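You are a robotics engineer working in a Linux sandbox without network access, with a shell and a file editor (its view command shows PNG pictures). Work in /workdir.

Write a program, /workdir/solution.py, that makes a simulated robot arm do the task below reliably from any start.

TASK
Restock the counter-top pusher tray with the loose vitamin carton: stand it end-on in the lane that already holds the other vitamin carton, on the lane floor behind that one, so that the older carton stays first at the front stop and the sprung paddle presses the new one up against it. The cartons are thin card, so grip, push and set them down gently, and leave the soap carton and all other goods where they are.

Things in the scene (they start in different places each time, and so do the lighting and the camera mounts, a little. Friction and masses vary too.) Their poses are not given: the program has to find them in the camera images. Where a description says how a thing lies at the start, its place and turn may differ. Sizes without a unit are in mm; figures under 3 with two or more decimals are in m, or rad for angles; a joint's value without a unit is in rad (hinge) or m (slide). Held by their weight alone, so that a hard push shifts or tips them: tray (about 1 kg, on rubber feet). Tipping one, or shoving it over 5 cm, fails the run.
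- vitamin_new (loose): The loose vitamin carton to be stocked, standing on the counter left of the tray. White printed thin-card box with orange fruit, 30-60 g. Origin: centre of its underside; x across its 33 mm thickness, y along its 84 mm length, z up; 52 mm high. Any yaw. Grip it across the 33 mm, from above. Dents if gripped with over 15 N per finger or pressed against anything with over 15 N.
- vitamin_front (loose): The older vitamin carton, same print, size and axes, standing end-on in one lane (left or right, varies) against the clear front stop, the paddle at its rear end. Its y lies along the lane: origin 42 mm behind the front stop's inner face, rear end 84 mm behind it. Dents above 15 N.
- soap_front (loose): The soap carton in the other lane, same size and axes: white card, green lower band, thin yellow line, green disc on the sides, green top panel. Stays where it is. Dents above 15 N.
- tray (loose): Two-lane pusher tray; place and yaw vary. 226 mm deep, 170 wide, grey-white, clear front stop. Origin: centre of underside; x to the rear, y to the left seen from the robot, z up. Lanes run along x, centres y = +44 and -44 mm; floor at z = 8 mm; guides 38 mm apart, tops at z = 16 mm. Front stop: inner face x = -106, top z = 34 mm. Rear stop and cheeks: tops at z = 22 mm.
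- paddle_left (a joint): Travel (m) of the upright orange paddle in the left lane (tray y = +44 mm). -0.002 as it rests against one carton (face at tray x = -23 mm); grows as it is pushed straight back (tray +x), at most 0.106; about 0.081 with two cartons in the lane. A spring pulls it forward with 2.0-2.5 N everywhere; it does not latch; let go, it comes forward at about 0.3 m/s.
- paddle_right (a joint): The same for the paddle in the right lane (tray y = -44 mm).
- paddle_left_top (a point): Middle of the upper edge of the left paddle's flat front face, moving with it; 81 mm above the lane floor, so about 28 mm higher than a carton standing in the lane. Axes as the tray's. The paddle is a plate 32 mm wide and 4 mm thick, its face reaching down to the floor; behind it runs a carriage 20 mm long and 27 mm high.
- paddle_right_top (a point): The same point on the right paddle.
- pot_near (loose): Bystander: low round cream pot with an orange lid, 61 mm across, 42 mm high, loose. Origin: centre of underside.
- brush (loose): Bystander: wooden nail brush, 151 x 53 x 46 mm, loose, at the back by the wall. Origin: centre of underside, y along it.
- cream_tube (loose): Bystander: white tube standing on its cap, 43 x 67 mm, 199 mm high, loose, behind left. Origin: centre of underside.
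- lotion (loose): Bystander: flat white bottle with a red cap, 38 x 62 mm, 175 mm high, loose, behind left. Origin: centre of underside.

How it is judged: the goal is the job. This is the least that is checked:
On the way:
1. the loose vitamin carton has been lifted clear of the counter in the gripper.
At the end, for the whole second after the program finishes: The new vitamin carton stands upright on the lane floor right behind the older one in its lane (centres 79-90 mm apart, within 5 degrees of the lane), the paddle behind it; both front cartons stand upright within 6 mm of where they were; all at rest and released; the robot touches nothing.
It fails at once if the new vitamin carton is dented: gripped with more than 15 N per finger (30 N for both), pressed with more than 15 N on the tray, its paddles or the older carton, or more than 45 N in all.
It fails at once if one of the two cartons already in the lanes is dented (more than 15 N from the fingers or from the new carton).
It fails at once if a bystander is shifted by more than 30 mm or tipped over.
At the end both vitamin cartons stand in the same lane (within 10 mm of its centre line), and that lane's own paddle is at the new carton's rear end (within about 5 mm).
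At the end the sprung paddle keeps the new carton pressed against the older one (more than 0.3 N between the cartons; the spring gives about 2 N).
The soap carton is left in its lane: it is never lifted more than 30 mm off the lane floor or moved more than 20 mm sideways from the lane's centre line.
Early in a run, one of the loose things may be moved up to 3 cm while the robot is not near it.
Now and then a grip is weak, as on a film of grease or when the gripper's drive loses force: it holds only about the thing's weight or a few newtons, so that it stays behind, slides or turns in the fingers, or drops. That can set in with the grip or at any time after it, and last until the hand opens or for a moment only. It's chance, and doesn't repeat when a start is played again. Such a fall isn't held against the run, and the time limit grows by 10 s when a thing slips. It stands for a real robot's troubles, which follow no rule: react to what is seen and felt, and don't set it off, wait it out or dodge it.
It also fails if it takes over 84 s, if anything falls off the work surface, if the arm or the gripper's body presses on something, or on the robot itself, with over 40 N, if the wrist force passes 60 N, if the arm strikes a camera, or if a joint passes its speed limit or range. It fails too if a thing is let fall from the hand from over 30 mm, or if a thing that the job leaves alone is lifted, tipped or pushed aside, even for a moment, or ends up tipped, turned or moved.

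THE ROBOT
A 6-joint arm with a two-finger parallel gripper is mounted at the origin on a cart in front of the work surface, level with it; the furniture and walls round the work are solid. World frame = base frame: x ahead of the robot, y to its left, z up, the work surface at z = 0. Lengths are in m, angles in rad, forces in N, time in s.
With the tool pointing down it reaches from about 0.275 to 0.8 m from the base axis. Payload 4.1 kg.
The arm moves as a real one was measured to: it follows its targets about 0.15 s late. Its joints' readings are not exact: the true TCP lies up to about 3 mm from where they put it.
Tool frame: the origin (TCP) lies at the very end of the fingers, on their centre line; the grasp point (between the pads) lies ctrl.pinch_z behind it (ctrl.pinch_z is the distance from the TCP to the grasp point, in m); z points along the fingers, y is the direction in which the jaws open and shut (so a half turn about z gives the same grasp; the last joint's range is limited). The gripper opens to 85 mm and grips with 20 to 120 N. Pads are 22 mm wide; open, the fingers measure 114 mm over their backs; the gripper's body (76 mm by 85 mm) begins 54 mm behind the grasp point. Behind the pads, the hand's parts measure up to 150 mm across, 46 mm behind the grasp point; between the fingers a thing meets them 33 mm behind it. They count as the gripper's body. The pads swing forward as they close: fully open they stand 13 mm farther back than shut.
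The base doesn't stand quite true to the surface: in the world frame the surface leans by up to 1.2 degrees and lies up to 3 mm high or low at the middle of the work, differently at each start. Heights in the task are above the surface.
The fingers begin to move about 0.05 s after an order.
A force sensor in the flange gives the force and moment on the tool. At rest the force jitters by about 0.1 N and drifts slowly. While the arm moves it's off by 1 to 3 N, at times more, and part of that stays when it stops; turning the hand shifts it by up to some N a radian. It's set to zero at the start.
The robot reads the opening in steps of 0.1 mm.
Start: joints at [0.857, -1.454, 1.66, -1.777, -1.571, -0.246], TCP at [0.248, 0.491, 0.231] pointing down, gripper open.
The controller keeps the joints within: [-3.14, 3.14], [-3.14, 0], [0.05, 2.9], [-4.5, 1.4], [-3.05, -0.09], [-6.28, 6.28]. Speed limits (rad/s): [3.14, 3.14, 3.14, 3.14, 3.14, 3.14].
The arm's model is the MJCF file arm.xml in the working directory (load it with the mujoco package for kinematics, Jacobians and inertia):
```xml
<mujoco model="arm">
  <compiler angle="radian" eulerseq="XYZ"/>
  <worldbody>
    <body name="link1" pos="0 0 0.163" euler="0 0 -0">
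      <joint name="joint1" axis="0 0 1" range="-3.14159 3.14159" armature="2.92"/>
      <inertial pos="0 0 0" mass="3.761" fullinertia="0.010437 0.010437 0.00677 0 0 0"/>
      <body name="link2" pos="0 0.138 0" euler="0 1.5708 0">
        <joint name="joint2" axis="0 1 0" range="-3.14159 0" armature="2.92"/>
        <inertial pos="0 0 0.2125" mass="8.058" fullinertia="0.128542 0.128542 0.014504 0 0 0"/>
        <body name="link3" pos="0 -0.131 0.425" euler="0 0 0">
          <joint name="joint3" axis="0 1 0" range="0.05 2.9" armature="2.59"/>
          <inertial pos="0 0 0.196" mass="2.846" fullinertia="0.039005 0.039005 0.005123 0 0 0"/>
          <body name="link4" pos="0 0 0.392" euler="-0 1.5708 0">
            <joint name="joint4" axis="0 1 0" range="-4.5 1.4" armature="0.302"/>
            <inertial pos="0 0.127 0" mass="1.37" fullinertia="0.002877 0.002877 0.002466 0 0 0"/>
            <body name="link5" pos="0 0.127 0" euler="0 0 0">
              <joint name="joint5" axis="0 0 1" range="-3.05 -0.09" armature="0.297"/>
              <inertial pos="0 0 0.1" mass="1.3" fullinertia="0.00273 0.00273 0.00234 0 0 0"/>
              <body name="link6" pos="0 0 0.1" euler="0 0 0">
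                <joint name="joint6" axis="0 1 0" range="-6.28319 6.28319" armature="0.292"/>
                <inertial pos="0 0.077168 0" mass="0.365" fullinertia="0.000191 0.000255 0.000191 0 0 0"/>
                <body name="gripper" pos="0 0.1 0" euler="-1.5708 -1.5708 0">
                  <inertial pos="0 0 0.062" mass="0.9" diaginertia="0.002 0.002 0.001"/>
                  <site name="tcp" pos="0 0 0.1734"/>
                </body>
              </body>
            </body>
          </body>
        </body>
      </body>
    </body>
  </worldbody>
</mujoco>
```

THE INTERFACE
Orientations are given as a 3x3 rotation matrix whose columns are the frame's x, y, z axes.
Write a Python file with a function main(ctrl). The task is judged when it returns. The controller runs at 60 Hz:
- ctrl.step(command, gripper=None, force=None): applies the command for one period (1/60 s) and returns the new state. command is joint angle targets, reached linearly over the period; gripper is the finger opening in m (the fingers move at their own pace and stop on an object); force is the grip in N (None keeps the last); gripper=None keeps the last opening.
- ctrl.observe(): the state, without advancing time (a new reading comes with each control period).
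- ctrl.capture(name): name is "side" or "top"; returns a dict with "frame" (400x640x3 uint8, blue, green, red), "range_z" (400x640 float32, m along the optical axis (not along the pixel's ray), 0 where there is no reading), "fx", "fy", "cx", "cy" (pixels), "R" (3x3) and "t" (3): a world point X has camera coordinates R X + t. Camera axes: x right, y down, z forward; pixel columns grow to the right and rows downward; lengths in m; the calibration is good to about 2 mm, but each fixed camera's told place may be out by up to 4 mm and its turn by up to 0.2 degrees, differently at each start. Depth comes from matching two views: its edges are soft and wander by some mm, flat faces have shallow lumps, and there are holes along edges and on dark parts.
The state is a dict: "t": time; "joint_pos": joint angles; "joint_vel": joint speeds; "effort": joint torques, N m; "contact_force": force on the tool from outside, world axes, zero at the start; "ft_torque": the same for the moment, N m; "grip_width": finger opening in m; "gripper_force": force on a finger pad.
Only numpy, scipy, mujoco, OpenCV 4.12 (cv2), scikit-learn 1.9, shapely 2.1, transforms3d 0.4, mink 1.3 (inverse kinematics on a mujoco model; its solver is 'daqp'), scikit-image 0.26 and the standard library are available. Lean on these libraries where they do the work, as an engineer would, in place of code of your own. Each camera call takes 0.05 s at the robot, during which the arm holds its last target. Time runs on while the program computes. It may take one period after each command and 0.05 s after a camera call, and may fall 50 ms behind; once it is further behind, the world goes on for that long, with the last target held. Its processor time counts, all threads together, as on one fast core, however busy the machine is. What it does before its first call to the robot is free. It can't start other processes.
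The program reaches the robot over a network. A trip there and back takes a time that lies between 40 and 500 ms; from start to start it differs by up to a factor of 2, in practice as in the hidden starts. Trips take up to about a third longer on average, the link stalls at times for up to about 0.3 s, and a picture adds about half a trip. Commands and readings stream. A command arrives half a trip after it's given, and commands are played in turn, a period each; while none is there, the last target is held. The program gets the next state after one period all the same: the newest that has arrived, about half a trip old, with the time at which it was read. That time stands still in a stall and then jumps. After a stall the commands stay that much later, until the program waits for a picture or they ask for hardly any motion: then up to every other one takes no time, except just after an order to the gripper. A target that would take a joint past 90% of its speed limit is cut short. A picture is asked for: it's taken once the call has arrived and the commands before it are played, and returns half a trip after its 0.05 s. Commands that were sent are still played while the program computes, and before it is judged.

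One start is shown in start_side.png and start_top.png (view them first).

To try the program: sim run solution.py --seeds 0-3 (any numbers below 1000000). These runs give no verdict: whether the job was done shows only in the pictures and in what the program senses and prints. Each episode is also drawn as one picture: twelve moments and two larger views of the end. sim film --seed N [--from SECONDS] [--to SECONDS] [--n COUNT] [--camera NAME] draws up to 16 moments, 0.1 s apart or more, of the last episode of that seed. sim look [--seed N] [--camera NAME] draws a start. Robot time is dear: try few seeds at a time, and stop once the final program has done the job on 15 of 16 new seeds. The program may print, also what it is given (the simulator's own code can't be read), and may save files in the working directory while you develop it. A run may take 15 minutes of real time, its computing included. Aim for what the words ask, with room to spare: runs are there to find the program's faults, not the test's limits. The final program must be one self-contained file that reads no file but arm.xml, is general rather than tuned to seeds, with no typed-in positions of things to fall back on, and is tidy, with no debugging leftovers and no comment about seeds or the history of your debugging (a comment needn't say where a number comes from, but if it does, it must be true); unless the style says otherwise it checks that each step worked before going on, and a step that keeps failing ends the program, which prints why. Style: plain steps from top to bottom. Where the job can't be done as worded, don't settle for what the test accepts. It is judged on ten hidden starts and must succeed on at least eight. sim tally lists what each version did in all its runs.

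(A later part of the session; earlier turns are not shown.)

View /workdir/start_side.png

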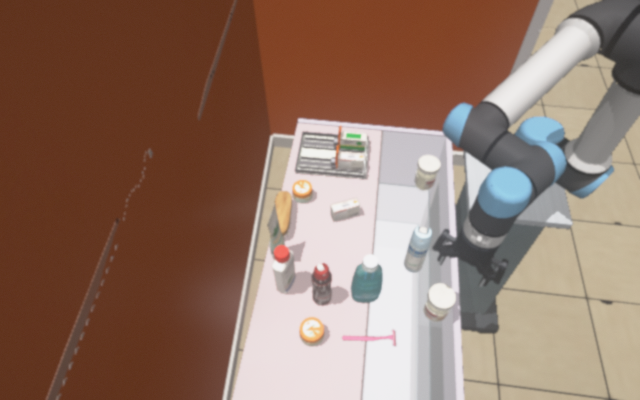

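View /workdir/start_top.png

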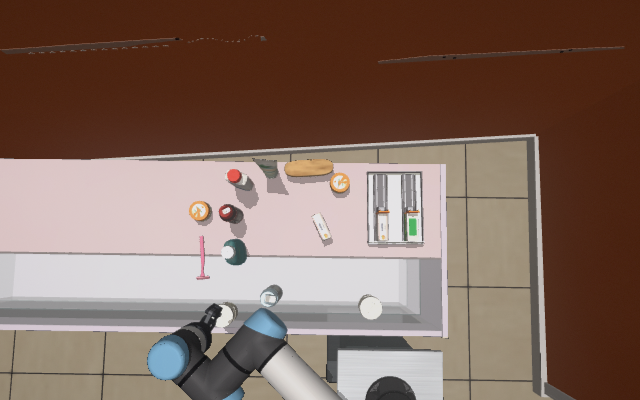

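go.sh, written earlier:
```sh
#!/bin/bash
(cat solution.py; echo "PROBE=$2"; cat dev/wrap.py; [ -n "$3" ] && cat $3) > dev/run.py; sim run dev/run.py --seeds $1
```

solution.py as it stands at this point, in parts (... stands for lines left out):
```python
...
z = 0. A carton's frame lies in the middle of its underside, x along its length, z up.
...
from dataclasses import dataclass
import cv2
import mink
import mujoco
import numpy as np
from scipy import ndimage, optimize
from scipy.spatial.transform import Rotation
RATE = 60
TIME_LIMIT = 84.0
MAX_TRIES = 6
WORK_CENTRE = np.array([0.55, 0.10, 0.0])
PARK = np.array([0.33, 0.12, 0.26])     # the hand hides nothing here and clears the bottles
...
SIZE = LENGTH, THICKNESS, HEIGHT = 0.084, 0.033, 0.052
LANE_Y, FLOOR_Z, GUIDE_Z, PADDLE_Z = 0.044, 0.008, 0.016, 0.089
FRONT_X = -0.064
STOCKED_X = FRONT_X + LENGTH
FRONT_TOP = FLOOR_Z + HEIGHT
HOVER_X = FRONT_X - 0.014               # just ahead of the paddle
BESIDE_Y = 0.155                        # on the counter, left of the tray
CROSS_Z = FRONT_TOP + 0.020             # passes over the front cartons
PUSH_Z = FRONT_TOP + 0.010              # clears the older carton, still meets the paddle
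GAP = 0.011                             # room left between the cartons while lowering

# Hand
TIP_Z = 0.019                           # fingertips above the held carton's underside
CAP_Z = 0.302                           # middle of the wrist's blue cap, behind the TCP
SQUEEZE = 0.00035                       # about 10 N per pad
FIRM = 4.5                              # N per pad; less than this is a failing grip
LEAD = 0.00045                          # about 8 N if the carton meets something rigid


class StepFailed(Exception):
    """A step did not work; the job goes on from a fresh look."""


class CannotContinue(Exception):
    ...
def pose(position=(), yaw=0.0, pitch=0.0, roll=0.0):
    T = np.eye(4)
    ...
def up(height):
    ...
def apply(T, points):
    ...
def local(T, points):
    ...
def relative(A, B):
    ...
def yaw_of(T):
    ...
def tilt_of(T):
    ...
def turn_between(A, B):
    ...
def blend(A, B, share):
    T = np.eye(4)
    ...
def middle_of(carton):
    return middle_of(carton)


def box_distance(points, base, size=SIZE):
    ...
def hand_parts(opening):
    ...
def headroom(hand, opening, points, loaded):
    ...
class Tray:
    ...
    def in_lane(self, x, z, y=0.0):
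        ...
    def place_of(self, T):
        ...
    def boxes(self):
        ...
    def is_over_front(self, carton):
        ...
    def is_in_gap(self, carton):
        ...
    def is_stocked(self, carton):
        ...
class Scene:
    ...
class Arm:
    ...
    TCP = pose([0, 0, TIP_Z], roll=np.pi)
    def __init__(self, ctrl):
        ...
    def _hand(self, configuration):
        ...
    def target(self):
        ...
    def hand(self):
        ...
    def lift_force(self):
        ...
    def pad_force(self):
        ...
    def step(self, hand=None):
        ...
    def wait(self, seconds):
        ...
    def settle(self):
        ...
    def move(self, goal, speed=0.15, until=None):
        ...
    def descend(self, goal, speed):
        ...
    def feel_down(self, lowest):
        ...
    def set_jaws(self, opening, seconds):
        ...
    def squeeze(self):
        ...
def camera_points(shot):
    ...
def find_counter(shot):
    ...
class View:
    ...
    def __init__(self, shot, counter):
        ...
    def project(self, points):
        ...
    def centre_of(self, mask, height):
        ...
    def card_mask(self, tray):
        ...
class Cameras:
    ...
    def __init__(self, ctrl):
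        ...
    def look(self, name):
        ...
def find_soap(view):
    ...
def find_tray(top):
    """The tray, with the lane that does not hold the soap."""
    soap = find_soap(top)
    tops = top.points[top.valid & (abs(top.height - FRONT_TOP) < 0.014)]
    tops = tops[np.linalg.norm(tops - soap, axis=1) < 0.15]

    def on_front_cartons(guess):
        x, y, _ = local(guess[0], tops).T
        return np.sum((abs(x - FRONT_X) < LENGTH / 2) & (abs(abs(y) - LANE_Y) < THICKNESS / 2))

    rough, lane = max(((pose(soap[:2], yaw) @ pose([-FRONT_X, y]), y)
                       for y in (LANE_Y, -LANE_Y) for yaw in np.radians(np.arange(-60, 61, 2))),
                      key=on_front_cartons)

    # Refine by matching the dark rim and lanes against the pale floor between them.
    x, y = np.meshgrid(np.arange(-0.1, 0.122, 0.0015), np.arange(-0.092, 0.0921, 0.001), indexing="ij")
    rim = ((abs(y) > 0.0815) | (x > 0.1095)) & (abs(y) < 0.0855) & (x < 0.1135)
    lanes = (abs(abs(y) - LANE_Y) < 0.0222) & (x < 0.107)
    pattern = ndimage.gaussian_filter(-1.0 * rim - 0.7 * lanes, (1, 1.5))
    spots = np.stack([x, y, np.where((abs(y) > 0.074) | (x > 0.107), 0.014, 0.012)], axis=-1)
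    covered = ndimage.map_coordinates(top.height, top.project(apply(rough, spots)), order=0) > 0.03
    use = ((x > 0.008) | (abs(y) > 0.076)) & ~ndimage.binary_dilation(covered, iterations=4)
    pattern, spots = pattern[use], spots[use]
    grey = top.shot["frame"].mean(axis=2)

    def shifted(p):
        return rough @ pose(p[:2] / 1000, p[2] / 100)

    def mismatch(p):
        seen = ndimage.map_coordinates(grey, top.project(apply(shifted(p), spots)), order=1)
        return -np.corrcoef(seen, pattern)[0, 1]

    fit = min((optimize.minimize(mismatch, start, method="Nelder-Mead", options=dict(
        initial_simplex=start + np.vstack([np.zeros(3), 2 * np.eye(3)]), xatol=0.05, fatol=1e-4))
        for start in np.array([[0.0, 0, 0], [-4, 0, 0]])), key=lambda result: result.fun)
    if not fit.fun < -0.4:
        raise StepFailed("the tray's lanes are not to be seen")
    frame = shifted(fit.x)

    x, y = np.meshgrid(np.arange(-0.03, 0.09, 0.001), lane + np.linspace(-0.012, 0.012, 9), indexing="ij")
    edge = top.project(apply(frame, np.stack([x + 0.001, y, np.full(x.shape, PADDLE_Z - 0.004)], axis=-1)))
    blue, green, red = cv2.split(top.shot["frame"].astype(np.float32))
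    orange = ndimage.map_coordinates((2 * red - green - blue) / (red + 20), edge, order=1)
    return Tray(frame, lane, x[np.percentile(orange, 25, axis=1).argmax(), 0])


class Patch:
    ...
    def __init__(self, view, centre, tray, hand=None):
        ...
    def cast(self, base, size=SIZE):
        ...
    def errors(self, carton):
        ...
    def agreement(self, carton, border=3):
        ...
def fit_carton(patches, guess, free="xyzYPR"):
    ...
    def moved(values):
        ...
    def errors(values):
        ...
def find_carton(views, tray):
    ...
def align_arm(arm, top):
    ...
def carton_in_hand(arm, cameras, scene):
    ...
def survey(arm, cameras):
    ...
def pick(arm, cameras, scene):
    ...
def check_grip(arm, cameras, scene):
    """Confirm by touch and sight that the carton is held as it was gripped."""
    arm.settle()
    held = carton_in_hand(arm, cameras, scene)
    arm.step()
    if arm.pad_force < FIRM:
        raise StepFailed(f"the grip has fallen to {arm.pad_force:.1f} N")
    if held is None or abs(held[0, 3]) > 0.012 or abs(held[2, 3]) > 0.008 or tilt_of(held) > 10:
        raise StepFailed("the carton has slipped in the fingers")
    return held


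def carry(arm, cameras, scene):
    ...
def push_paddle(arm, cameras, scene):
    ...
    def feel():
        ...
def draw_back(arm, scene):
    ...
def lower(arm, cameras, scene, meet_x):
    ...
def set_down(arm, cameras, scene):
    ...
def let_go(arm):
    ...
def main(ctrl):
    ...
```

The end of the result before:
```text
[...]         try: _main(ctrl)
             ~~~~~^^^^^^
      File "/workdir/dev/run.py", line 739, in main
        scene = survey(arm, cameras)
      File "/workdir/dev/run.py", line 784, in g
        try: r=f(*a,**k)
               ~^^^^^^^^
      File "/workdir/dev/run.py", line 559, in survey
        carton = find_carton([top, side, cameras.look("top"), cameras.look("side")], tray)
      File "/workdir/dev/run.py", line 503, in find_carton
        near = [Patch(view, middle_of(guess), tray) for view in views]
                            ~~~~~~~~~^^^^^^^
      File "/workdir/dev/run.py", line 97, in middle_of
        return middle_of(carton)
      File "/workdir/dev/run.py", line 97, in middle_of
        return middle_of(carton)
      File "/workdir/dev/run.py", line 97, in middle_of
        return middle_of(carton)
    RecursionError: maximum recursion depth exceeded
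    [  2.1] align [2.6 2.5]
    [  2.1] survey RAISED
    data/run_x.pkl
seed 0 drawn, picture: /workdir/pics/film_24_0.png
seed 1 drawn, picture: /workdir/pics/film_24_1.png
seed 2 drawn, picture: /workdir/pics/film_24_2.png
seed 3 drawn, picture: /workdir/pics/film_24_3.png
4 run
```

```bash
cd /workdir; sed -i 's/    return middle_of(carton)/    return apply(carton, np.array([0, 0, HEIGHT \/ 2]))/' solution.py; rm data/run_x.pkl; dev/go.sh 0-3 1
```

```text
seed 0: ran (57.37 s, 0.69 s of it while the program computed)
  peaks (forces smoothed over 0.04 s; joint_speed as a share of its limit): {'wrist_N': 6.8, 'joint_speed': 0.37}
  printed:
    [  2.2] align [-1.5  1. ]
    [  2.2] survey tray [566.8 -29.1   0. ] yaw -13.9 tilt 0.0 lane -0.044 pad -20 carton [485.7 341.8  -0.3] yaw 2.2 tilt 0.0 inlane [-167.9  384.5   -0.3]
    [  5.8] pick RAISED
    the carton has moved
    [  6.2] set_down pad max 0.0 end 0.0 dF [0.2 0.5 0.5]
    [  9.5] align [ 0.2 -0.2]
    [  9.5] survey tray [566.8 -29.    0. ] yaw -14.0 tilt 0.0 lane -0.044 pad -20 carton [488.7 324.1  -2.2] yaw 1.9 tilt 0.0 inlane [-161.   367.9   -2.2]
    [ 18.5] pick pad max 9.6 end 9.6 dF [1.2 1.1 0.9] open 32.63
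    [ 21.0] carton_in_hand [-1.8  0.   1.3] yaw 0.0 tilt 1.7 pad 9.6
    [ 23.8] carton_in_hand [-1.2  0.   1.4] yaw 0.0 tilt 1.2 pad 9.6
    [ 24.4] carry [566.8 -29.2   0. ] yaw -13.8 tilt 0.0pad max 9.6 end 9.6 dF [2.  4.  3.5]
    [ 27.8] carton_in_hand [-2.4  0.  -0.9] yaw 0.0 tilt 4.3 pad 9.7
    [ 28.2] push_paddle meet 25.6 pad max 9.7 end 9.7 dF [4.  2.2 2.2]
    [ 28.2] align [-1.   3.1]
    [ 42.0] lower [27.1  0.   7.4] pad max 10.4 end 9.7 dF [1.7 1.7 7.1]
    PROBE centre -2.07 play 4.53 lane -0.044 yaw -13.8
    [ 54.2] align [ 1.2 -3.4]
    [ 54.2] survey tray [566.9 -29.1   0. ] yaw -14.0 tilt 0.0 lane -0.044 pad 62 carton [579.4 -77.4   4.9] yaw -13.0 tilt 0.0 inlane [23.8  0.2  4.9]
    the new carton is stocked behind the older one
    data/run_5668_23988.pkl
seed 1: ran (58.57 s, 0.78 s of it while the program computed)
  peaks (forces smoothed over 0.04 s; joint_speed as a share of its limit): {'wrist_N': 4.83, 'joint_speed': 0.71}
  printed:
    [  2.2] align [ 3.8 -3.8]
    [  2.2] survey tray [573.5  21.4   0. ] yaw 12.7 tilt 0.0 lane -0.044 pad -18 carton [576.8 314.   -0.8] yaw -76.6 tilt 0.0 inlane [ 67.7 328.7  -0.8]
    [  5.9] pick RAISED
    the carton has moved
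    [  6.4] set_down pad max 0.0 end 0.0 dF [0.6 1.  0.7]
    [  9.9] align [ 0.4 -0.3]
    [  9.9] survey tray [573.5  21.4   0. ] yaw 12.7 tilt 0.0 lane -0.044 pad -18 carton [599.3 303.3  -3.5] yaw -77.1 tilt 0.0 inlane [ 87.3 313.2  -3.5]
    [ 19.3] pick pad max 9.9 end 9.9 dF [1.2 0.6 1.8] open 32.63
    [ 22.0] carton_in_hand [ 0.9  0.  -0. ] yaw 0.0 tilt 0.1 pad 9.8
    [ 24.7] carton_in_hand [0.7 0.  2.6] yaw -0.0 tilt 3.5 pad 9.8
    [ 25.3] carry [573.5  21.4   0. ] yaw 12.9 tilt 0.0pad max 9.9 end 9.8 dF [7.3 9.2 3.4]
    [ 28.6] carton_in_hand [0.8 0.  4.1] yaw -0.0 tilt 1.1 pad 9.8
    [ 29.0] push_paddle meet 25.0 pad max 9.9 end 9.8 dF [3.7 1.3 1.9]
    [ 29.0] align [-0.1  1.7]
    [ 43.1] lower [26.5  0.   7.9] pad max 10.1 end 9.8 dF [2.1 2.9 5.7]
    PROBE centre -2.12 play 4.68 lane -0.044 yaw 12.9
    [ 55.5] align [ 0.1 -1.9]
    [ 55.5] survey tray [573.5  22.    0. ] yaw 12.9 tilt 0.0 lane -0.044 pad 65 carton [605.1 -15.9   6. ] yaw 12.7 tilt 0.0 inlane [22.3  0.   6. ]
    the new carton is stocked behind the older one
    data/run_5735_23990.pkl
seed 2: ran (60.41 s, 0.63 s of it while the program computed)
  peaks (forces smoothed over 0.04 s; joint_speed as a share of its limit): {'wrist_N': 6.29, 'joint_speed': 0.47}
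  printed:
    [  2.1] align [0.6 1.5]
    [  2.1] survey tray [565.2 -43.7   0. ] yaw 9.1 tilt 0.0 lane 0.044 pad -19 carton [491.4 255.8  -1.1] yaw 77.1 tilt 0.0 inlane [-25.5 263.4  -1.1]
    [  5.8] pick RAISED
    the carton has moved
    [  6.2] set_down pad max 0.0 end 0.0 dF [0.6 0.4 0.1]
    [  9.6] align [ 0.  -0.5]
    [  9.6] survey tray [565.2 -43.8   0. ] yaw 9.1 tilt 0.0 lane 0.044 pad -19 carton [498.  259.4  -0.3] yaw 83.1 tilt 0.0 inlane [-18.4 266.   -0.3]
    regripping: 8.8 N at 33.1 mm
    [ 22.9] pick pad max 10.6 end 10.6 dF [0.5 0.9 1.6] open 32.63
    [ 25.4] carton_in_hand [0.8 0.  3. ] yaw -0.0 tilt 2.6 pad 10.4
    [ 27.4] carton_in_hand [0.3 0.  1.6] yaw -0.0 tilt 5.9 pad 10.4
    [ 28.0] carry [565.2 -43.7   0. ] yaw 9.0 tilt 0.0pad max 10.6 end 10.4 dF [2.1 3.4 3.4]
    [ 31.1] carton_in_hand [0.9 0.  6.4] yaw -0.0 tilt 0.4 pad 10.4
    [ 31.5] push_paddle meet 21.6 pad max 10.5 end 10.4 dF [4.4 1.2 2. ]
    [ 31.5] align [-1.7  1.6]
    [ 44.0] lower [23.1  0.   7.4] pad max 10.5 end 10.0 dF [1.9 1.3 6.8]
    PROBE centre -1.13 play 5.18 lane 0.044 yaw 9.0
    [ 57.6] align [ 1.9 -1.7]
    [ 57.6] survey tray [565.1 -43.9   0. ] yaw 9.2 tilt 0.0 lane 0.044 pad 64 carton [578.7   4.5   8.9] yaw 8.3 tilt 0.0 inlane [21.1  1.7  8.9]
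    the new carton is stocked behind the older one
    data/run_5652_23988.pkl
seed 3: ran (57.1 s, 0.7 s of it while the program computed)
  peaks (forces smoothed over 0.04 s; joint_speed as a share of its limit): {'wrist_N': 6.63, 'joint_speed': 0.37}
  printed:
    [  2.1] align [2.6 2.5]
    [  2.1] survey tray [559.2 -41.9   0. ] yaw 2.4 tilt 0.0 lane -0.044 pad -18 carton [606.4 239.1  -1.4] yaw -4.2 tilt 0.0 inlane [ 58.8 322.7  -1.4]
    [  5.8] pick RAISED
    the carton has moved
    [  6.2] set_down pad max 0.0 end 0.0 dF [0.6 0.8 0.3]
    [  9.5] align [-0.   0.1]
    [  9.5] survey tray [559.2 -41.8   0. ] yaw 2.4 tilt 0.0 lane -0.044 pad -18 carton [626.9 231.3  -2.6] yaw -7.5 tilt 0.0 inlane [ 79.  314.1  -2.6]
    [ 18.5] pick pad max 9.9 end 9.9 dF [0.8 0.7 1.6] open 32.63
    [ 21.2] carton_in_hand [-1.7  0.   2.3] yaw 0.0 tilt 2.6 pad 9.8
    [ 23.8] carton_in_hand [-4.4  0.   2.1] yaw 0.0 tilt 4.1 pad 9.8
    [ 24.4] carry [559.2 -41.9   0. ] yaw 2.4 tilt 0.0pad max 9.9 end 9.8 dF [2.3 2.8 4.1]
    [ 27.6] carton_in_hand [-4.6  0.   2.6] yaw -0.0 tilt 3.7 pad 9.4
    [ 28.0] push_paddle meet 25.6 pad max 9.8 end 9.4 dF [4.  2.  2.4]
    [ 28.0] align [-1.9  2.6]
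    [ 42.4] lower [27.1  0.   6.6] pad max 10.2 end 9.1 dF [4.4 2.  7.1]
    PROBE centre -2.12 play 4.24 lane -0.044 yaw 2.4
    [ 54.0] align [ 1.8 -2.9]
    [ 54.0] survey tray [559.3 -41.7   0. ] yaw 2.4 tilt 0.0 lane -0.044 pad 64 carton [581.6 -85.1   9. ] yaw 4.9 tilt 0.0 inlane [20.5 -0.2  9. ]
    the new carton is stocked behind the older one
    data/run_5592_23986.pkl
seed 0 drawn, picture: /workdir/pics/film_28_0.png
seed 1 drawn, picture: /workdir/pics/film_28_1.png
seed 2 drawn, picture: /workdir/pics/film_28_2.png
seed 3 drawn, picture: /workdir/pics/film_28_3.png
4 run
```

```bash
cd /workdir; cat > dev/t6.py <<'E'
import sys,time; sys.path.insert(0,'.')
from solution import *
import pickle,glob
acc=[]
x,y=np.meshgrid(np.arange(.125,-.125,-.0003),np.arange(.1,-.1,-.0003),indexing='ij')
for f in sorted(glob.glob('data/cap*.pkl')):
    d=pickle.load(open(f,'rb')); v=View(d[0],find_counter(d[0])); T=find_tray(v).frame
    acc.append(np.stack([ndimage.map_coordinates(d[0]['frame'][...,i].astype(float),v.project(apply(T,np.stack([x,y,x*0+.008],-1))),order=1) for i in range(3)],-1))
m=np.mean(acc,0); im=m.astype(np.uint8)
pr=m[(x[:,0]>.02)&(x[:,0]<.095)].mean((0,2))
g=np.full((260,im.shape[1],3),255,np.uint8)
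for a in acc: cv2.polylines(g,[np.c_[np.arange(len(pr)),259-a[(x[:,0]>.02)&(x[:,0]<.095)].mean((0,2))].astype(np.int32)],0,(190,190,190))
cv2.polylines(g,[np.c_[np.arange(len(pr)),259-pr].astype(np.int32)],0,(0,0,0),2); im=np.vstack([im,g])
for yy in (.085,.063,.044,.025,-.025,-.044,-.063,-.085): im[::4,int((.1-yy)/.0003)]=(0,0,255)
for xx in (.113,-.106,-.113): im[int((.125-xx)/.0003),::4]=(0,0,255)
cv2.imwrite('pics/v.png',im)
E
python dev/t6.py
```

View /workdir/pics/v.png

View /workdir/pics/film_28_1.png

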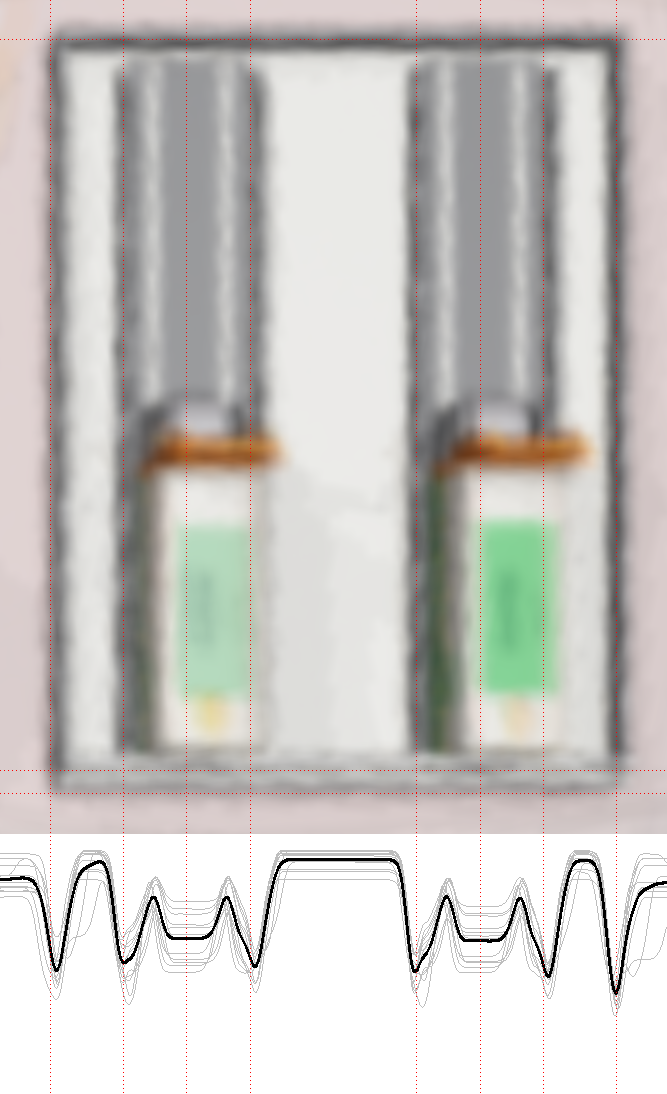

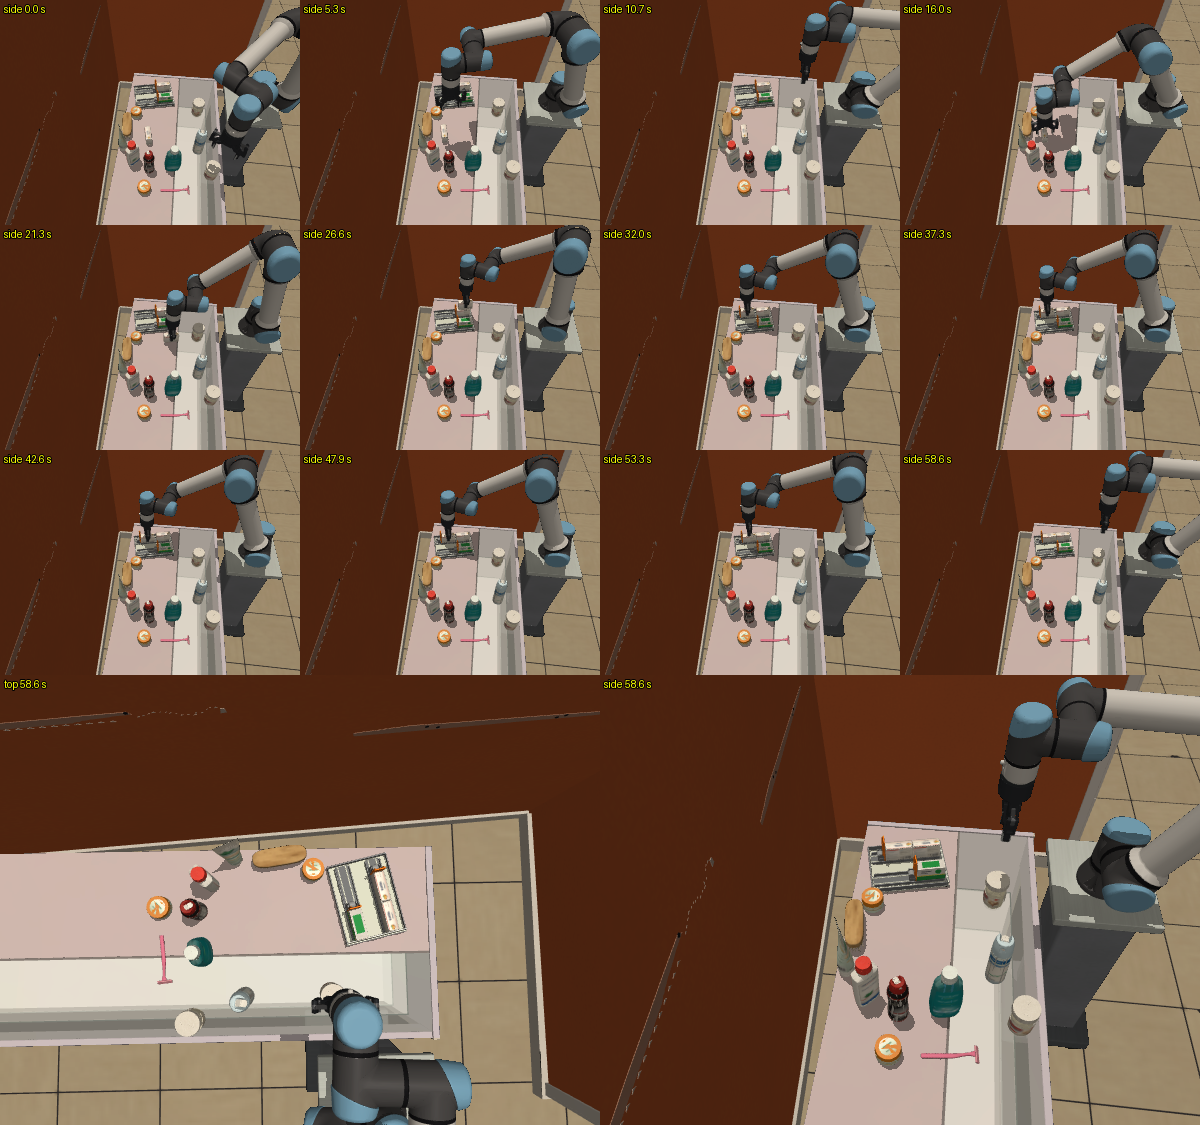

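```bash
cd /workdir; python - <<'E'
s=open('solution.py').read()
def rep(a,b):
    global s
    assert s.count(a)==1,a
    s=s.replace(a,b)
rep("    frame = shifted(fit.x)\n","    # What shows dark is each wall's face towards the camera, which is off the wall's middle.\n    frame = shifted(fit.x) @ pose([0.0033, -0.001])\n")
rep("CAP_Z = 0.302","CAP_Z = 0.306")
rep("LEAD = 0.00045                          # about 8 N","LEAD = 0.00055                          # under 10 N")
rep("abs(held[2, 3]) > 0.008","not -0.006 < held[2, 3] < 0.011")
open('solution.py','w').write(s)
E
dev/go.sh 4-11 1 | grep -v -e align -e drawn
```

```text
seed 4: stopped at 84.00 s: out of time (84.0 s, 0.61 s of it while the program computed)
  peaks (forces smoothed over 0.04 s; joint_speed as a share of its limit): {'wrist_N': 7.17, 'joint_speed': 0.37}
  printed:
    [  2.2] survey tray [580.3 -42.7   0. ] yaw -9.0 tilt 0.0 lane 0.044 pad -23 carton [512.  290.5  -2.8] yaw 28.2 tilt 0.0 inlane [-119.6  274.5   -2.8]
    [  5.7] pick RAISED
    the carton has moved
    [  6.3] set_down pad max 0.0 end 0.0 dF [0.3 0.7 0.2]
    [  9.5] survey tray [580.3 -42.7   0. ] yaw -8.9 tilt 0.0 lane 0.044 pad -23 carton [529.9 282.3  -1.8] yaw 26.3 tilt 0.0 inlane [-100.4  269.1   -1.8]
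    [ 18.3] pick pad max 9.6 end 9.6 dF [0.9 1.1 1.5] open 32.63
    [ 20.4] carton_in_hand [ 0.2 -0.  -0.5] yaw -0.0 tilt 2.3 pad 9.6
    [ 22.6] carton_in_hand [-2.7  0.   1.6] yaw 0.0 tilt 0.6 pad 9.6
    [ 23.2] carry [580.4 -42.7   0. ] yaw -9.0 tilt 0.0pad max 9.6 end 9.6 dF [3.1 5.3 3.5]
    [ 26.4] carton_in_hand [1.9 0.  2.6] yaw -0.0 tilt 1.1 pad 9.6
    [ 26.8] push_paddle meet 22.2 pad max 9.6 end 9.6 dF [4.4 2.  1.3]
    [ 38.6] lower [23.7 -0.   7. ] pad max 10.4 end 9.6 dF [2.2 2.  6.5]
    PROBE centre -0.96 play 4.79 lane 0.044 yaw -9.0
    [ 52.0] survey tray [580.3 -42.7   0. ] yaw -9.0 tilt 0.0 lane 0.044 pad 59 carton [599.1   0.8   8.2] yaw -9.6 tilt 0.0 inlane [11.7  1.9  8.2]
    [ 62.1] pick pad max 9.6 end 9.6 dF [1.4 1.5 2. ] open 32.63
    [ 62.9] draw_back 0.011739576578015429
    [ 76.5] lower [13.2 -0.   8.6] pad max 10.2 end 9.5 dF [1.2 1.7 6.9]
    data/run_5803_24102.pkl
seed 5: ran (56.17 s, 0.53 s of it while the program computed)
  peaks (forces smoothed over 0.04 s; joint_speed as a share of its limit): {'wrist_N': 4.66, 'joint_speed': 0.71}
  printed:
    [  2.1] survey tray [586.3  30.7   0. ] yaw -6.3 tilt 0.0 lane 0.044 pad -24 carton [603.4 320.7  -3. ] yaw -88.6 tilt 8.3 inlane [-15.  246.1  -3. ]
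    [  6.0] pick RAISED
    the carton has moved
    [  6.5] set_down pad max 0.0 end 0.0 dF [0.3 0.7 0.5]
    [ 10.2] survey tray [586.3  30.7   0. ] yaw -6.4 tilt 0.0 lane 0.044 pad -24 carton [574.5 328.6  -2.4] yaw -91.2 tilt 0.0 inlane [-44.9 250.8  -2.4]
    [ 19.6] pick pad max 10.1 end 10.1 dF [1.1 0.6 1.9] open 32.63
    [ 22.2] carton_in_hand [3.3 0.  4.5] yaw 0.0 tilt 4.4 pad 10.0
    [ 24.4] carton_in_hand [1.3 0.  5. ] yaw -0.0 tilt 3.7 pad 10.0
    [ 24.9] carry [586.3  30.5   0. ] yaw -6.2 tilt 0.0pad max 10.1 end 10.0 dF [3.3 7.  4. ]
    [ 28.1] carton_in_hand [-2.  -0.   1.8] yaw -0.0 tilt 5.5 pad 9.8
    [ 28.5] push_paddle meet 20.0 pad max 10.1 end 9.8 dF [3.9 1.2 2.6]
    [ 40.2] lower [21.5 -0.   7.8] pad max 10.0 end 9.6 dF [1.5 1.1 4.9]
    PROBE centre -1.09 play 4.60 lane 0.044 yaw -6.2
    [ 53.1] survey tray [586.3  30.7   0. ] yaw -6.3 tilt 0.0 lane 0.044 pad 59 carton [613.2  72.4   7.1] yaw -5.9 tilt 0.0 inlane [22.2  0.3  7.1]
    the new carton is stocked behind the older one
    data/run_5863_24077.pkl
seed 6: ran (57.35 s, 0.82 s of it while the program computed)
  peaks (forces smoothed over 0.04 s; joint_speed as a share of its limit): {'wrist_N': 6.86, 'joint_speed': 0.54}
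  printed:
    [  2.4] survey tray [594.2  78.1   0. ] yaw -3.5 tilt 0.0 lane 0.044 pad -20 carton [478.1 292.   -0.4] yaw 87.6 tilt 0.0 inlane [-128.8  162.5   -0.4]
    [  6.2] pick RAISED
    the carton has moved
    [  6.6] set_down pad max 0.0 end 0.0 dF [1.3 0.6 0.3]
    [ 10.2] survey tray [594.   78.1   0. ] yaw -3.5 tilt 0.0 lane 0.044 pad -20 carton [501.6 289.7  -0.6] yaw 86.7 tilt 0.0 inlane [-105.2  161.6   -0.6]
    [ 20.1] pick pad max 9.6 end 9.6 dF [0.6 0.7 1.5] open 32.66
    [ 23.1] carton_in_hand [ 6.4 -0.   1.8] yaw -0.0 tilt 3.0 pad 9.3
    [ 25.2] carton_in_hand [3.7 0.  3.4] yaw 0.0 tilt 1.0 pad 9.3
    [ 25.8] carry [594.1  78.1   0. ] yaw -3.4 tilt 0.0pad max 9.6 end 9.3 dF [7.3 6.8 4.2]
    [ 28.9] carton_in_hand [5.3 0.  6.5] yaw 0.0 tilt 3.6 pad 8.1
    [ 29.3] push_paddle meet 19.6 pad max 9.4 end 8.1 dF [3.9 1.6 2.4]
    [ 41.0] lower [21.1 -0.   6.4] pad max 8.7 end 8.1 dF [2.1 1.8 7.2]
    PROBE centre -0.36 play 4.37 lane 0.044 yaw -3.4
    [ 54.2] survey tray [593.8  78.    0. ] yaw -3.5 tilt 0.0 lane 0.044 pad 63 carton [617.3 121.4   7.7] yaw -3.0 tilt 0.0 inlane [20.9  0.7  7.7]
    the new carton is stocked behind the older one
    data/run_5942_24083.pkl
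seed 7: stopped at 84.00 s: out of time (84.0 s, 0.99 s of it while the program computed)
  peaks (forces smoothed over 0.04 s; joint_speed as a share of its limit): {'wrist_N': 7.0, 'joint_speed': 0.61}
  printed:
    [  2.1] survey tray [588.   12.8   0. ] yaw -7.8 tilt 0.0 lane -0.044 pad -22 carton [543.1 290.5  -2.3] yaw -44.2 tilt 0.0 inlane [-82.  313.1  -2.3]
    [  5.3] pick RAISED
    the carton has moved
    [  5.7] set_down pad max 0.0 end 0.0 dF [1.4 0.6 1.7]
    [  9.0] survey tray [588.   12.8   0. ] yaw -7.8 tilt 0.0 lane -0.044 pad -22 carton [527.8 282.8  -2.2] yaw -45.0 tilt 0.0 inlane [-96.1 303.3  -2.2]
    [ 17.5] pick pad max 9.8 end 9.8 dF [0.7 1.2 1.5] open 32.63
    [ 19.4] carton_in_hand [-0.2  0.  -0.4] yaw 0.0 tilt 0.7 pad 9.7
    [ 21.9] carton_in_hand [-0.6  0.   3.4] yaw -0.0 tilt 1.0 pad 9.7
    [ 22.5] carry [588.   12.7   0. ] yaw -7.7 tilt 0.0pad max 9.8 end 9.7 dF [3.5 3.6 3. ]
    [ 25.5] carton_in_hand [1.3 0.  0.2] yaw -0.0 tilt 3.0 pad 9.7
    [ 25.8] push_paddle meet 20.6 pad max 9.8 end 9.7 dF [4.5 1.3 1.4]
    [ 36.1] lower [22.1  0.   6.7] pad max 10.0 end 9.4 dF [1.6 1.5 5.8]
    PROBE centre -0.26 play 4.35 lane -0.044 yaw -7.7
    [ 49.3] survey tray [588.   12.8   0. ] yaw -7.8 tilt 0.0 lane -0.044 pad 60 carton [605.3 -37.8   6.3] yaw -6.2 tilt 9.2 inlane [24.  -3.8  6.3]
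    regripping: 18.5 N at 36.4 mm
    regripping: 17.1 N at 36.4 mm
    regripping: 15.3 N at 36.3 mm
    [ 60.9] pick RAISED
    could not get a firm, square grip
    [ 60.9] set_down pad max 0.0 end 0.0 dF [0. 0. 0.]
    [ 64.5] survey tray [588.   12.8   0. ] yaw -7.8 tilt 0.0 lane -0.044 pad 60 carton [602.6 -37.9   6.8] yaw -6.8 tilt 10.3 inlane [21.3 -4.2  6.8]
    regripping: 18.7 N at 36.5 mm
    regripping: 18.7 N at 36.4 mm
    regripping: 17.0 N at 36.4 mm
    [ 76.2] pick RAISED
    could not get a firm, square grip
    [ 76.2] set_down pad max 0.0 end 0.0 dF [0. 0. 0.]
    [ 79.8] survey tray [588.   12.9   0. ] yaw -7.8 tilt 0.0 lane -0.044 pad 60 carton [604.1 -36.1   7.6] yaw -6.5 tilt 9.5 inlane [22.6 -2.3  7.6]
    data/run_5880_24106.pkl
seed 8: ran (54.85 s, 0.7 s of it while the program computed)
  peaks (forces smoothed over 0.04 s; joint_speed as a share of its limit): {'wrist_N': 7.11, 'joint_speed': 0.62}
  printed:
    [  2.1] survey tray [589.6  -5.9   0. ] yaw 8.2 tilt 0.0 lane 0.044 pad -22 carton [548.2 192.4  -3. ] yaw -45.1 tilt 0.0 inlane [-12.7 158.2  -3. ]
    [  5.8] pick RAISED
    the carton has moved
    [  6.3] set_down pad max 0.0 end 0.0 dF [0.5 0.4 0.6]
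    [  9.4] survey tray [589.7  -5.8   0. ] yaw 8.2 tilt 0.0 lane 0.044 pad -22 carton [557.5 193.3  -2.4] yaw -45.6 tilt 0.0 inlane [ -3.6 157.7  -2.4]
    [ 18.4] pick pad max 8.2 end 8.2 dF [0.7 1.  1.4] open 32.63
    [ 20.6] carton_in_hand [-2.3  0.   0.3] yaw -0.0 tilt 0.5 pad 8.5
    [ 22.8] carton_in_hand [-1.3  0.   5.2] yaw -0.0 tilt 4.6 pad 8.5
    [ 23.4] carry [589.6  -5.8   0. ] yaw 8.1 tilt 0.0pad max 8.6 end 8.5 dF [4.3 7.5 3.5]
    [ 26.7] carton_in_hand [0.3 0.  3.7] yaw 0.0 tilt 0.0 pad 8.5
    [ 27.1] push_paddle meet 25.0 pad max 8.6 end 8.5 dF [3.3 1.5 2.4]
    [ 38.6] lower [26.5 -0.   7.2] pad max 9.3 end 8.6 dF [1.8 1.5 7.5]
    PROBE centre -1.07 play 4.80 lane 0.044 yaw 8.1
    [ 51.8] survey tray [589.6  -5.8   0. ] yaw 8.2 tilt 0.0 lane 0.044 pad 60 carton [605.6  41.6   7.5] yaw 12.2 tilt 0.0 inlane [22.6  0.7  7.5]
    the new carton is stocked behind the older one
    data/run_5896_24126.pkl
seed 9: ran (51.96 s, 0.57 s of it while the program computed)
  peaks (forces smoothed over 0.04 s; joint_speed as a share of its limit): {'wrist_N': 5.87, 'joint_speed': 0.7}
  printed:
    [  2.2] survey tray [589.4 -30.2   0. ] yaw 8.0 tilt 0.0 lane 0.044 pad -22 carton [513.4 281.9  -1.3] yaw -73.9 tilt 0.0 inlane [-31.9 275.6  -1.3]
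    [  5.5] pick RAISED
    the carton has moved
    [  5.9] set_down pad max 0.0 end 0.0 dF [1.4 0.5 0.8]
    [  9.2] survey tray [589.5 -30.2   0. ] yaw 8.0 tilt 0.0 lane 0.044 pad -22 carton [530.6 287.2  -0.8] yaw -75.9 tilt 0.0 inlane [-14.  278.5  -0.8]
    [ 17.4] pick pad max 10.4 end 10.4 dF [1.  1.1 1.9] open 32.63
    [ 19.9] carton_in_hand [-2.8  0.   2.5] yaw 0.0 tilt 3.8 pad 10.3
    [ 21.9] carton_in_hand [0.9 0.  4.4] yaw 0.0 tilt 2.6 pad 10.3
    [ 22.4] carry [589.5 -30.3   0. ] yaw 8.1 tilt 0.0pad max 10.4 end 10.3 dF [6.1 3.7 4.2]
    [ 25.5] carton_in_hand [0.1 0.  4. ] yaw 0.0 tilt 1.4 pad 10.2
    [ 25.8] push_paddle meet 22.7 pad max 10.4 end 10.2 dF [4.  1.7 1.4]
    [ 35.9] lower [24.2 -0.   7.2] pad max 10.3 end 9.8 dF [1.7 1.5 5.5]
    PROBE centre -0.21 play 4.61 lane 0.044 yaw 8.1
    [ 49.3] survey tray [589.5 -30.2   0. ] yaw 8.0 tilt 0.0 lane 0.044 pad 60 carton [601.5  12.3   7.2] yaw 7.9 tilt 6.9 inlane [17.8 -3.6  7.2]
    the new carton is stocked behind the older one
    data/run_5894_24131.pkl
seed 10: ran (52.78 s, 0.79 s of it while the program computed)
  peaks (forces smoothed over 0.04 s; joint_speed as a share of its limit): {'wrist_N': 4.53, 'joint_speed': 0.64}
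  printed:
    [  2.2] survey tray [557.6   3.6   0. ] yaw -4.7 tilt 0.0 lane 0.044 pad -22 carton [499.4 203.8  -0. ] yaw -89.7 tilt 0.0 inlane [-74.4 150.7  -0. ]
    [  6.0] pick RAISED
    the carton has moved
    [  6.4] set_down pad max 0.0 end 0.0 dF [0.5 0.7 1.1]
    [ 10.0] survey tray [557.7   3.6   0. ] yaw -4.7 tilt 0.0 lane 0.044 pad -22 carton [506.4 183.6   0.6] yaw -87.4 tilt 0.0 inlane [-65.7 131.2   0.6]
    [ 18.7] pick pad max 10.3 end 10.3 dF [0.8 0.9 1.5] open 32.63
    [ 21.2] carton_in_hand [-2.7  0.   0.7] yaw 0.0 tilt 4.1 pad 10.1
    [ 23.2] carton_in_hand [ 4.2  0.  -2.3] yaw 0.0 tilt 1.0 pad 10.2
    [ 23.7] carry [557.7   3.5   0. ] yaw -4.6 tilt 0.0pad max 10.3 end 10.2 dF [3.8 4.1 3.5]
    [ 26.8] carton_in_hand [ 4.6  0.  -1.6] yaw -0.0 tilt 3.2 pad 10.0
    [ 27.1] push_paddle meet 18.6 pad max 10.2 end 10.0 dF [4.8 1.7 1.7]
    [ 37.3] lower [20.1  0.   7.8] pad max 10.4 end 9.9 dF [1.6 1.7 6.4]
    PROBE centre -1.02 play 4.62 lane 0.044 yaw -4.6
    [ 49.9] survey tray [557.6   3.7   0. ] yaw -4.7 tilt 0.0 lane 0.044 pad 61 carton [581.5  46.1   5.8] yaw -6.3 tilt 0.0 inlane [20.3  0.2  5.8]
    the new carton is stocked behind the older one
    data/run_5576_24145.pkl
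seed 11: ran (52.31 s, 0.54 s of it while the program computed)
  peaks (forces smoothed over 0.04 s; joint_speed as a share of its limit): {'wrist_N': 7.24, 'joint_speed': 0.49}
  printed:
    [  2.1] survey tray [574.   10.9   0. ] yaw -13.7 tilt 0.0 lane 0.044 pad -23 carton [544.5 173.5  -0.7] yaw -34.5 tilt 0.0 inlane [-67.1 106.9  -0.7]
    [  5.2] pick RAISED
    the carton has moved
    [  5.6] set_down pad max 0.0 end 0.0 dF [0.4 0.9 0.7]
    [  8.7] survey tray [573.9  11.    0. ] yaw -13.7 tilt 0.0 lane 0.044 pad -23 carton [535.9 198.2  -3.6] yaw -33.3 tilt 0.0 inlane [-81.3 128.9  -3.6]
    [ 16.6] pick pad max 9.7 end 9.7 dF [0.8 0.8 2.6] open 32.63
    [ 18.2] carton_in_hand [ 3.   0.  -0.4] yaw -0.0 tilt 0.3 pad 9.7
    [ 20.2] carton_in_hand [-0.2  0.  -0.4] yaw -0.0 tilt 2.2 pad 9.7
    [ 20.7] carry [574.   10.7   0. ] yaw -13.6 tilt 0.0pad max 9.7 end 9.7 dF [1.7 2.6 3. ]
    [ 23.7] carton_in_hand [2.2 0.  5.5] yaw -0.0 tilt 1.7 pad 9.7
    [ 24.0] push_paddle meet 20.0 pad max 9.8 end 9.8 dF [3.7 1.9 2.2]
    [ 34.1] lower [21.5 -0.   7.2] pad max 10.6 end 9.8 dF [1.7 2.2 7.7]
    PROBE centre 1.67 play 4.68 lane 0.044 yaw -13.6
    [ 49.6] survey tray [574.   10.9   0. ] yaw -13.7 tilt 0.0 lane 0.044 pad 60 carton [607.9  50.8   7.3] yaw -14.3 tilt 0.0 inlane [23.5  2.7  7.3]
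    the new carton is stocked behind the older one
    data/run_5740_24147.pkl
8 run
```

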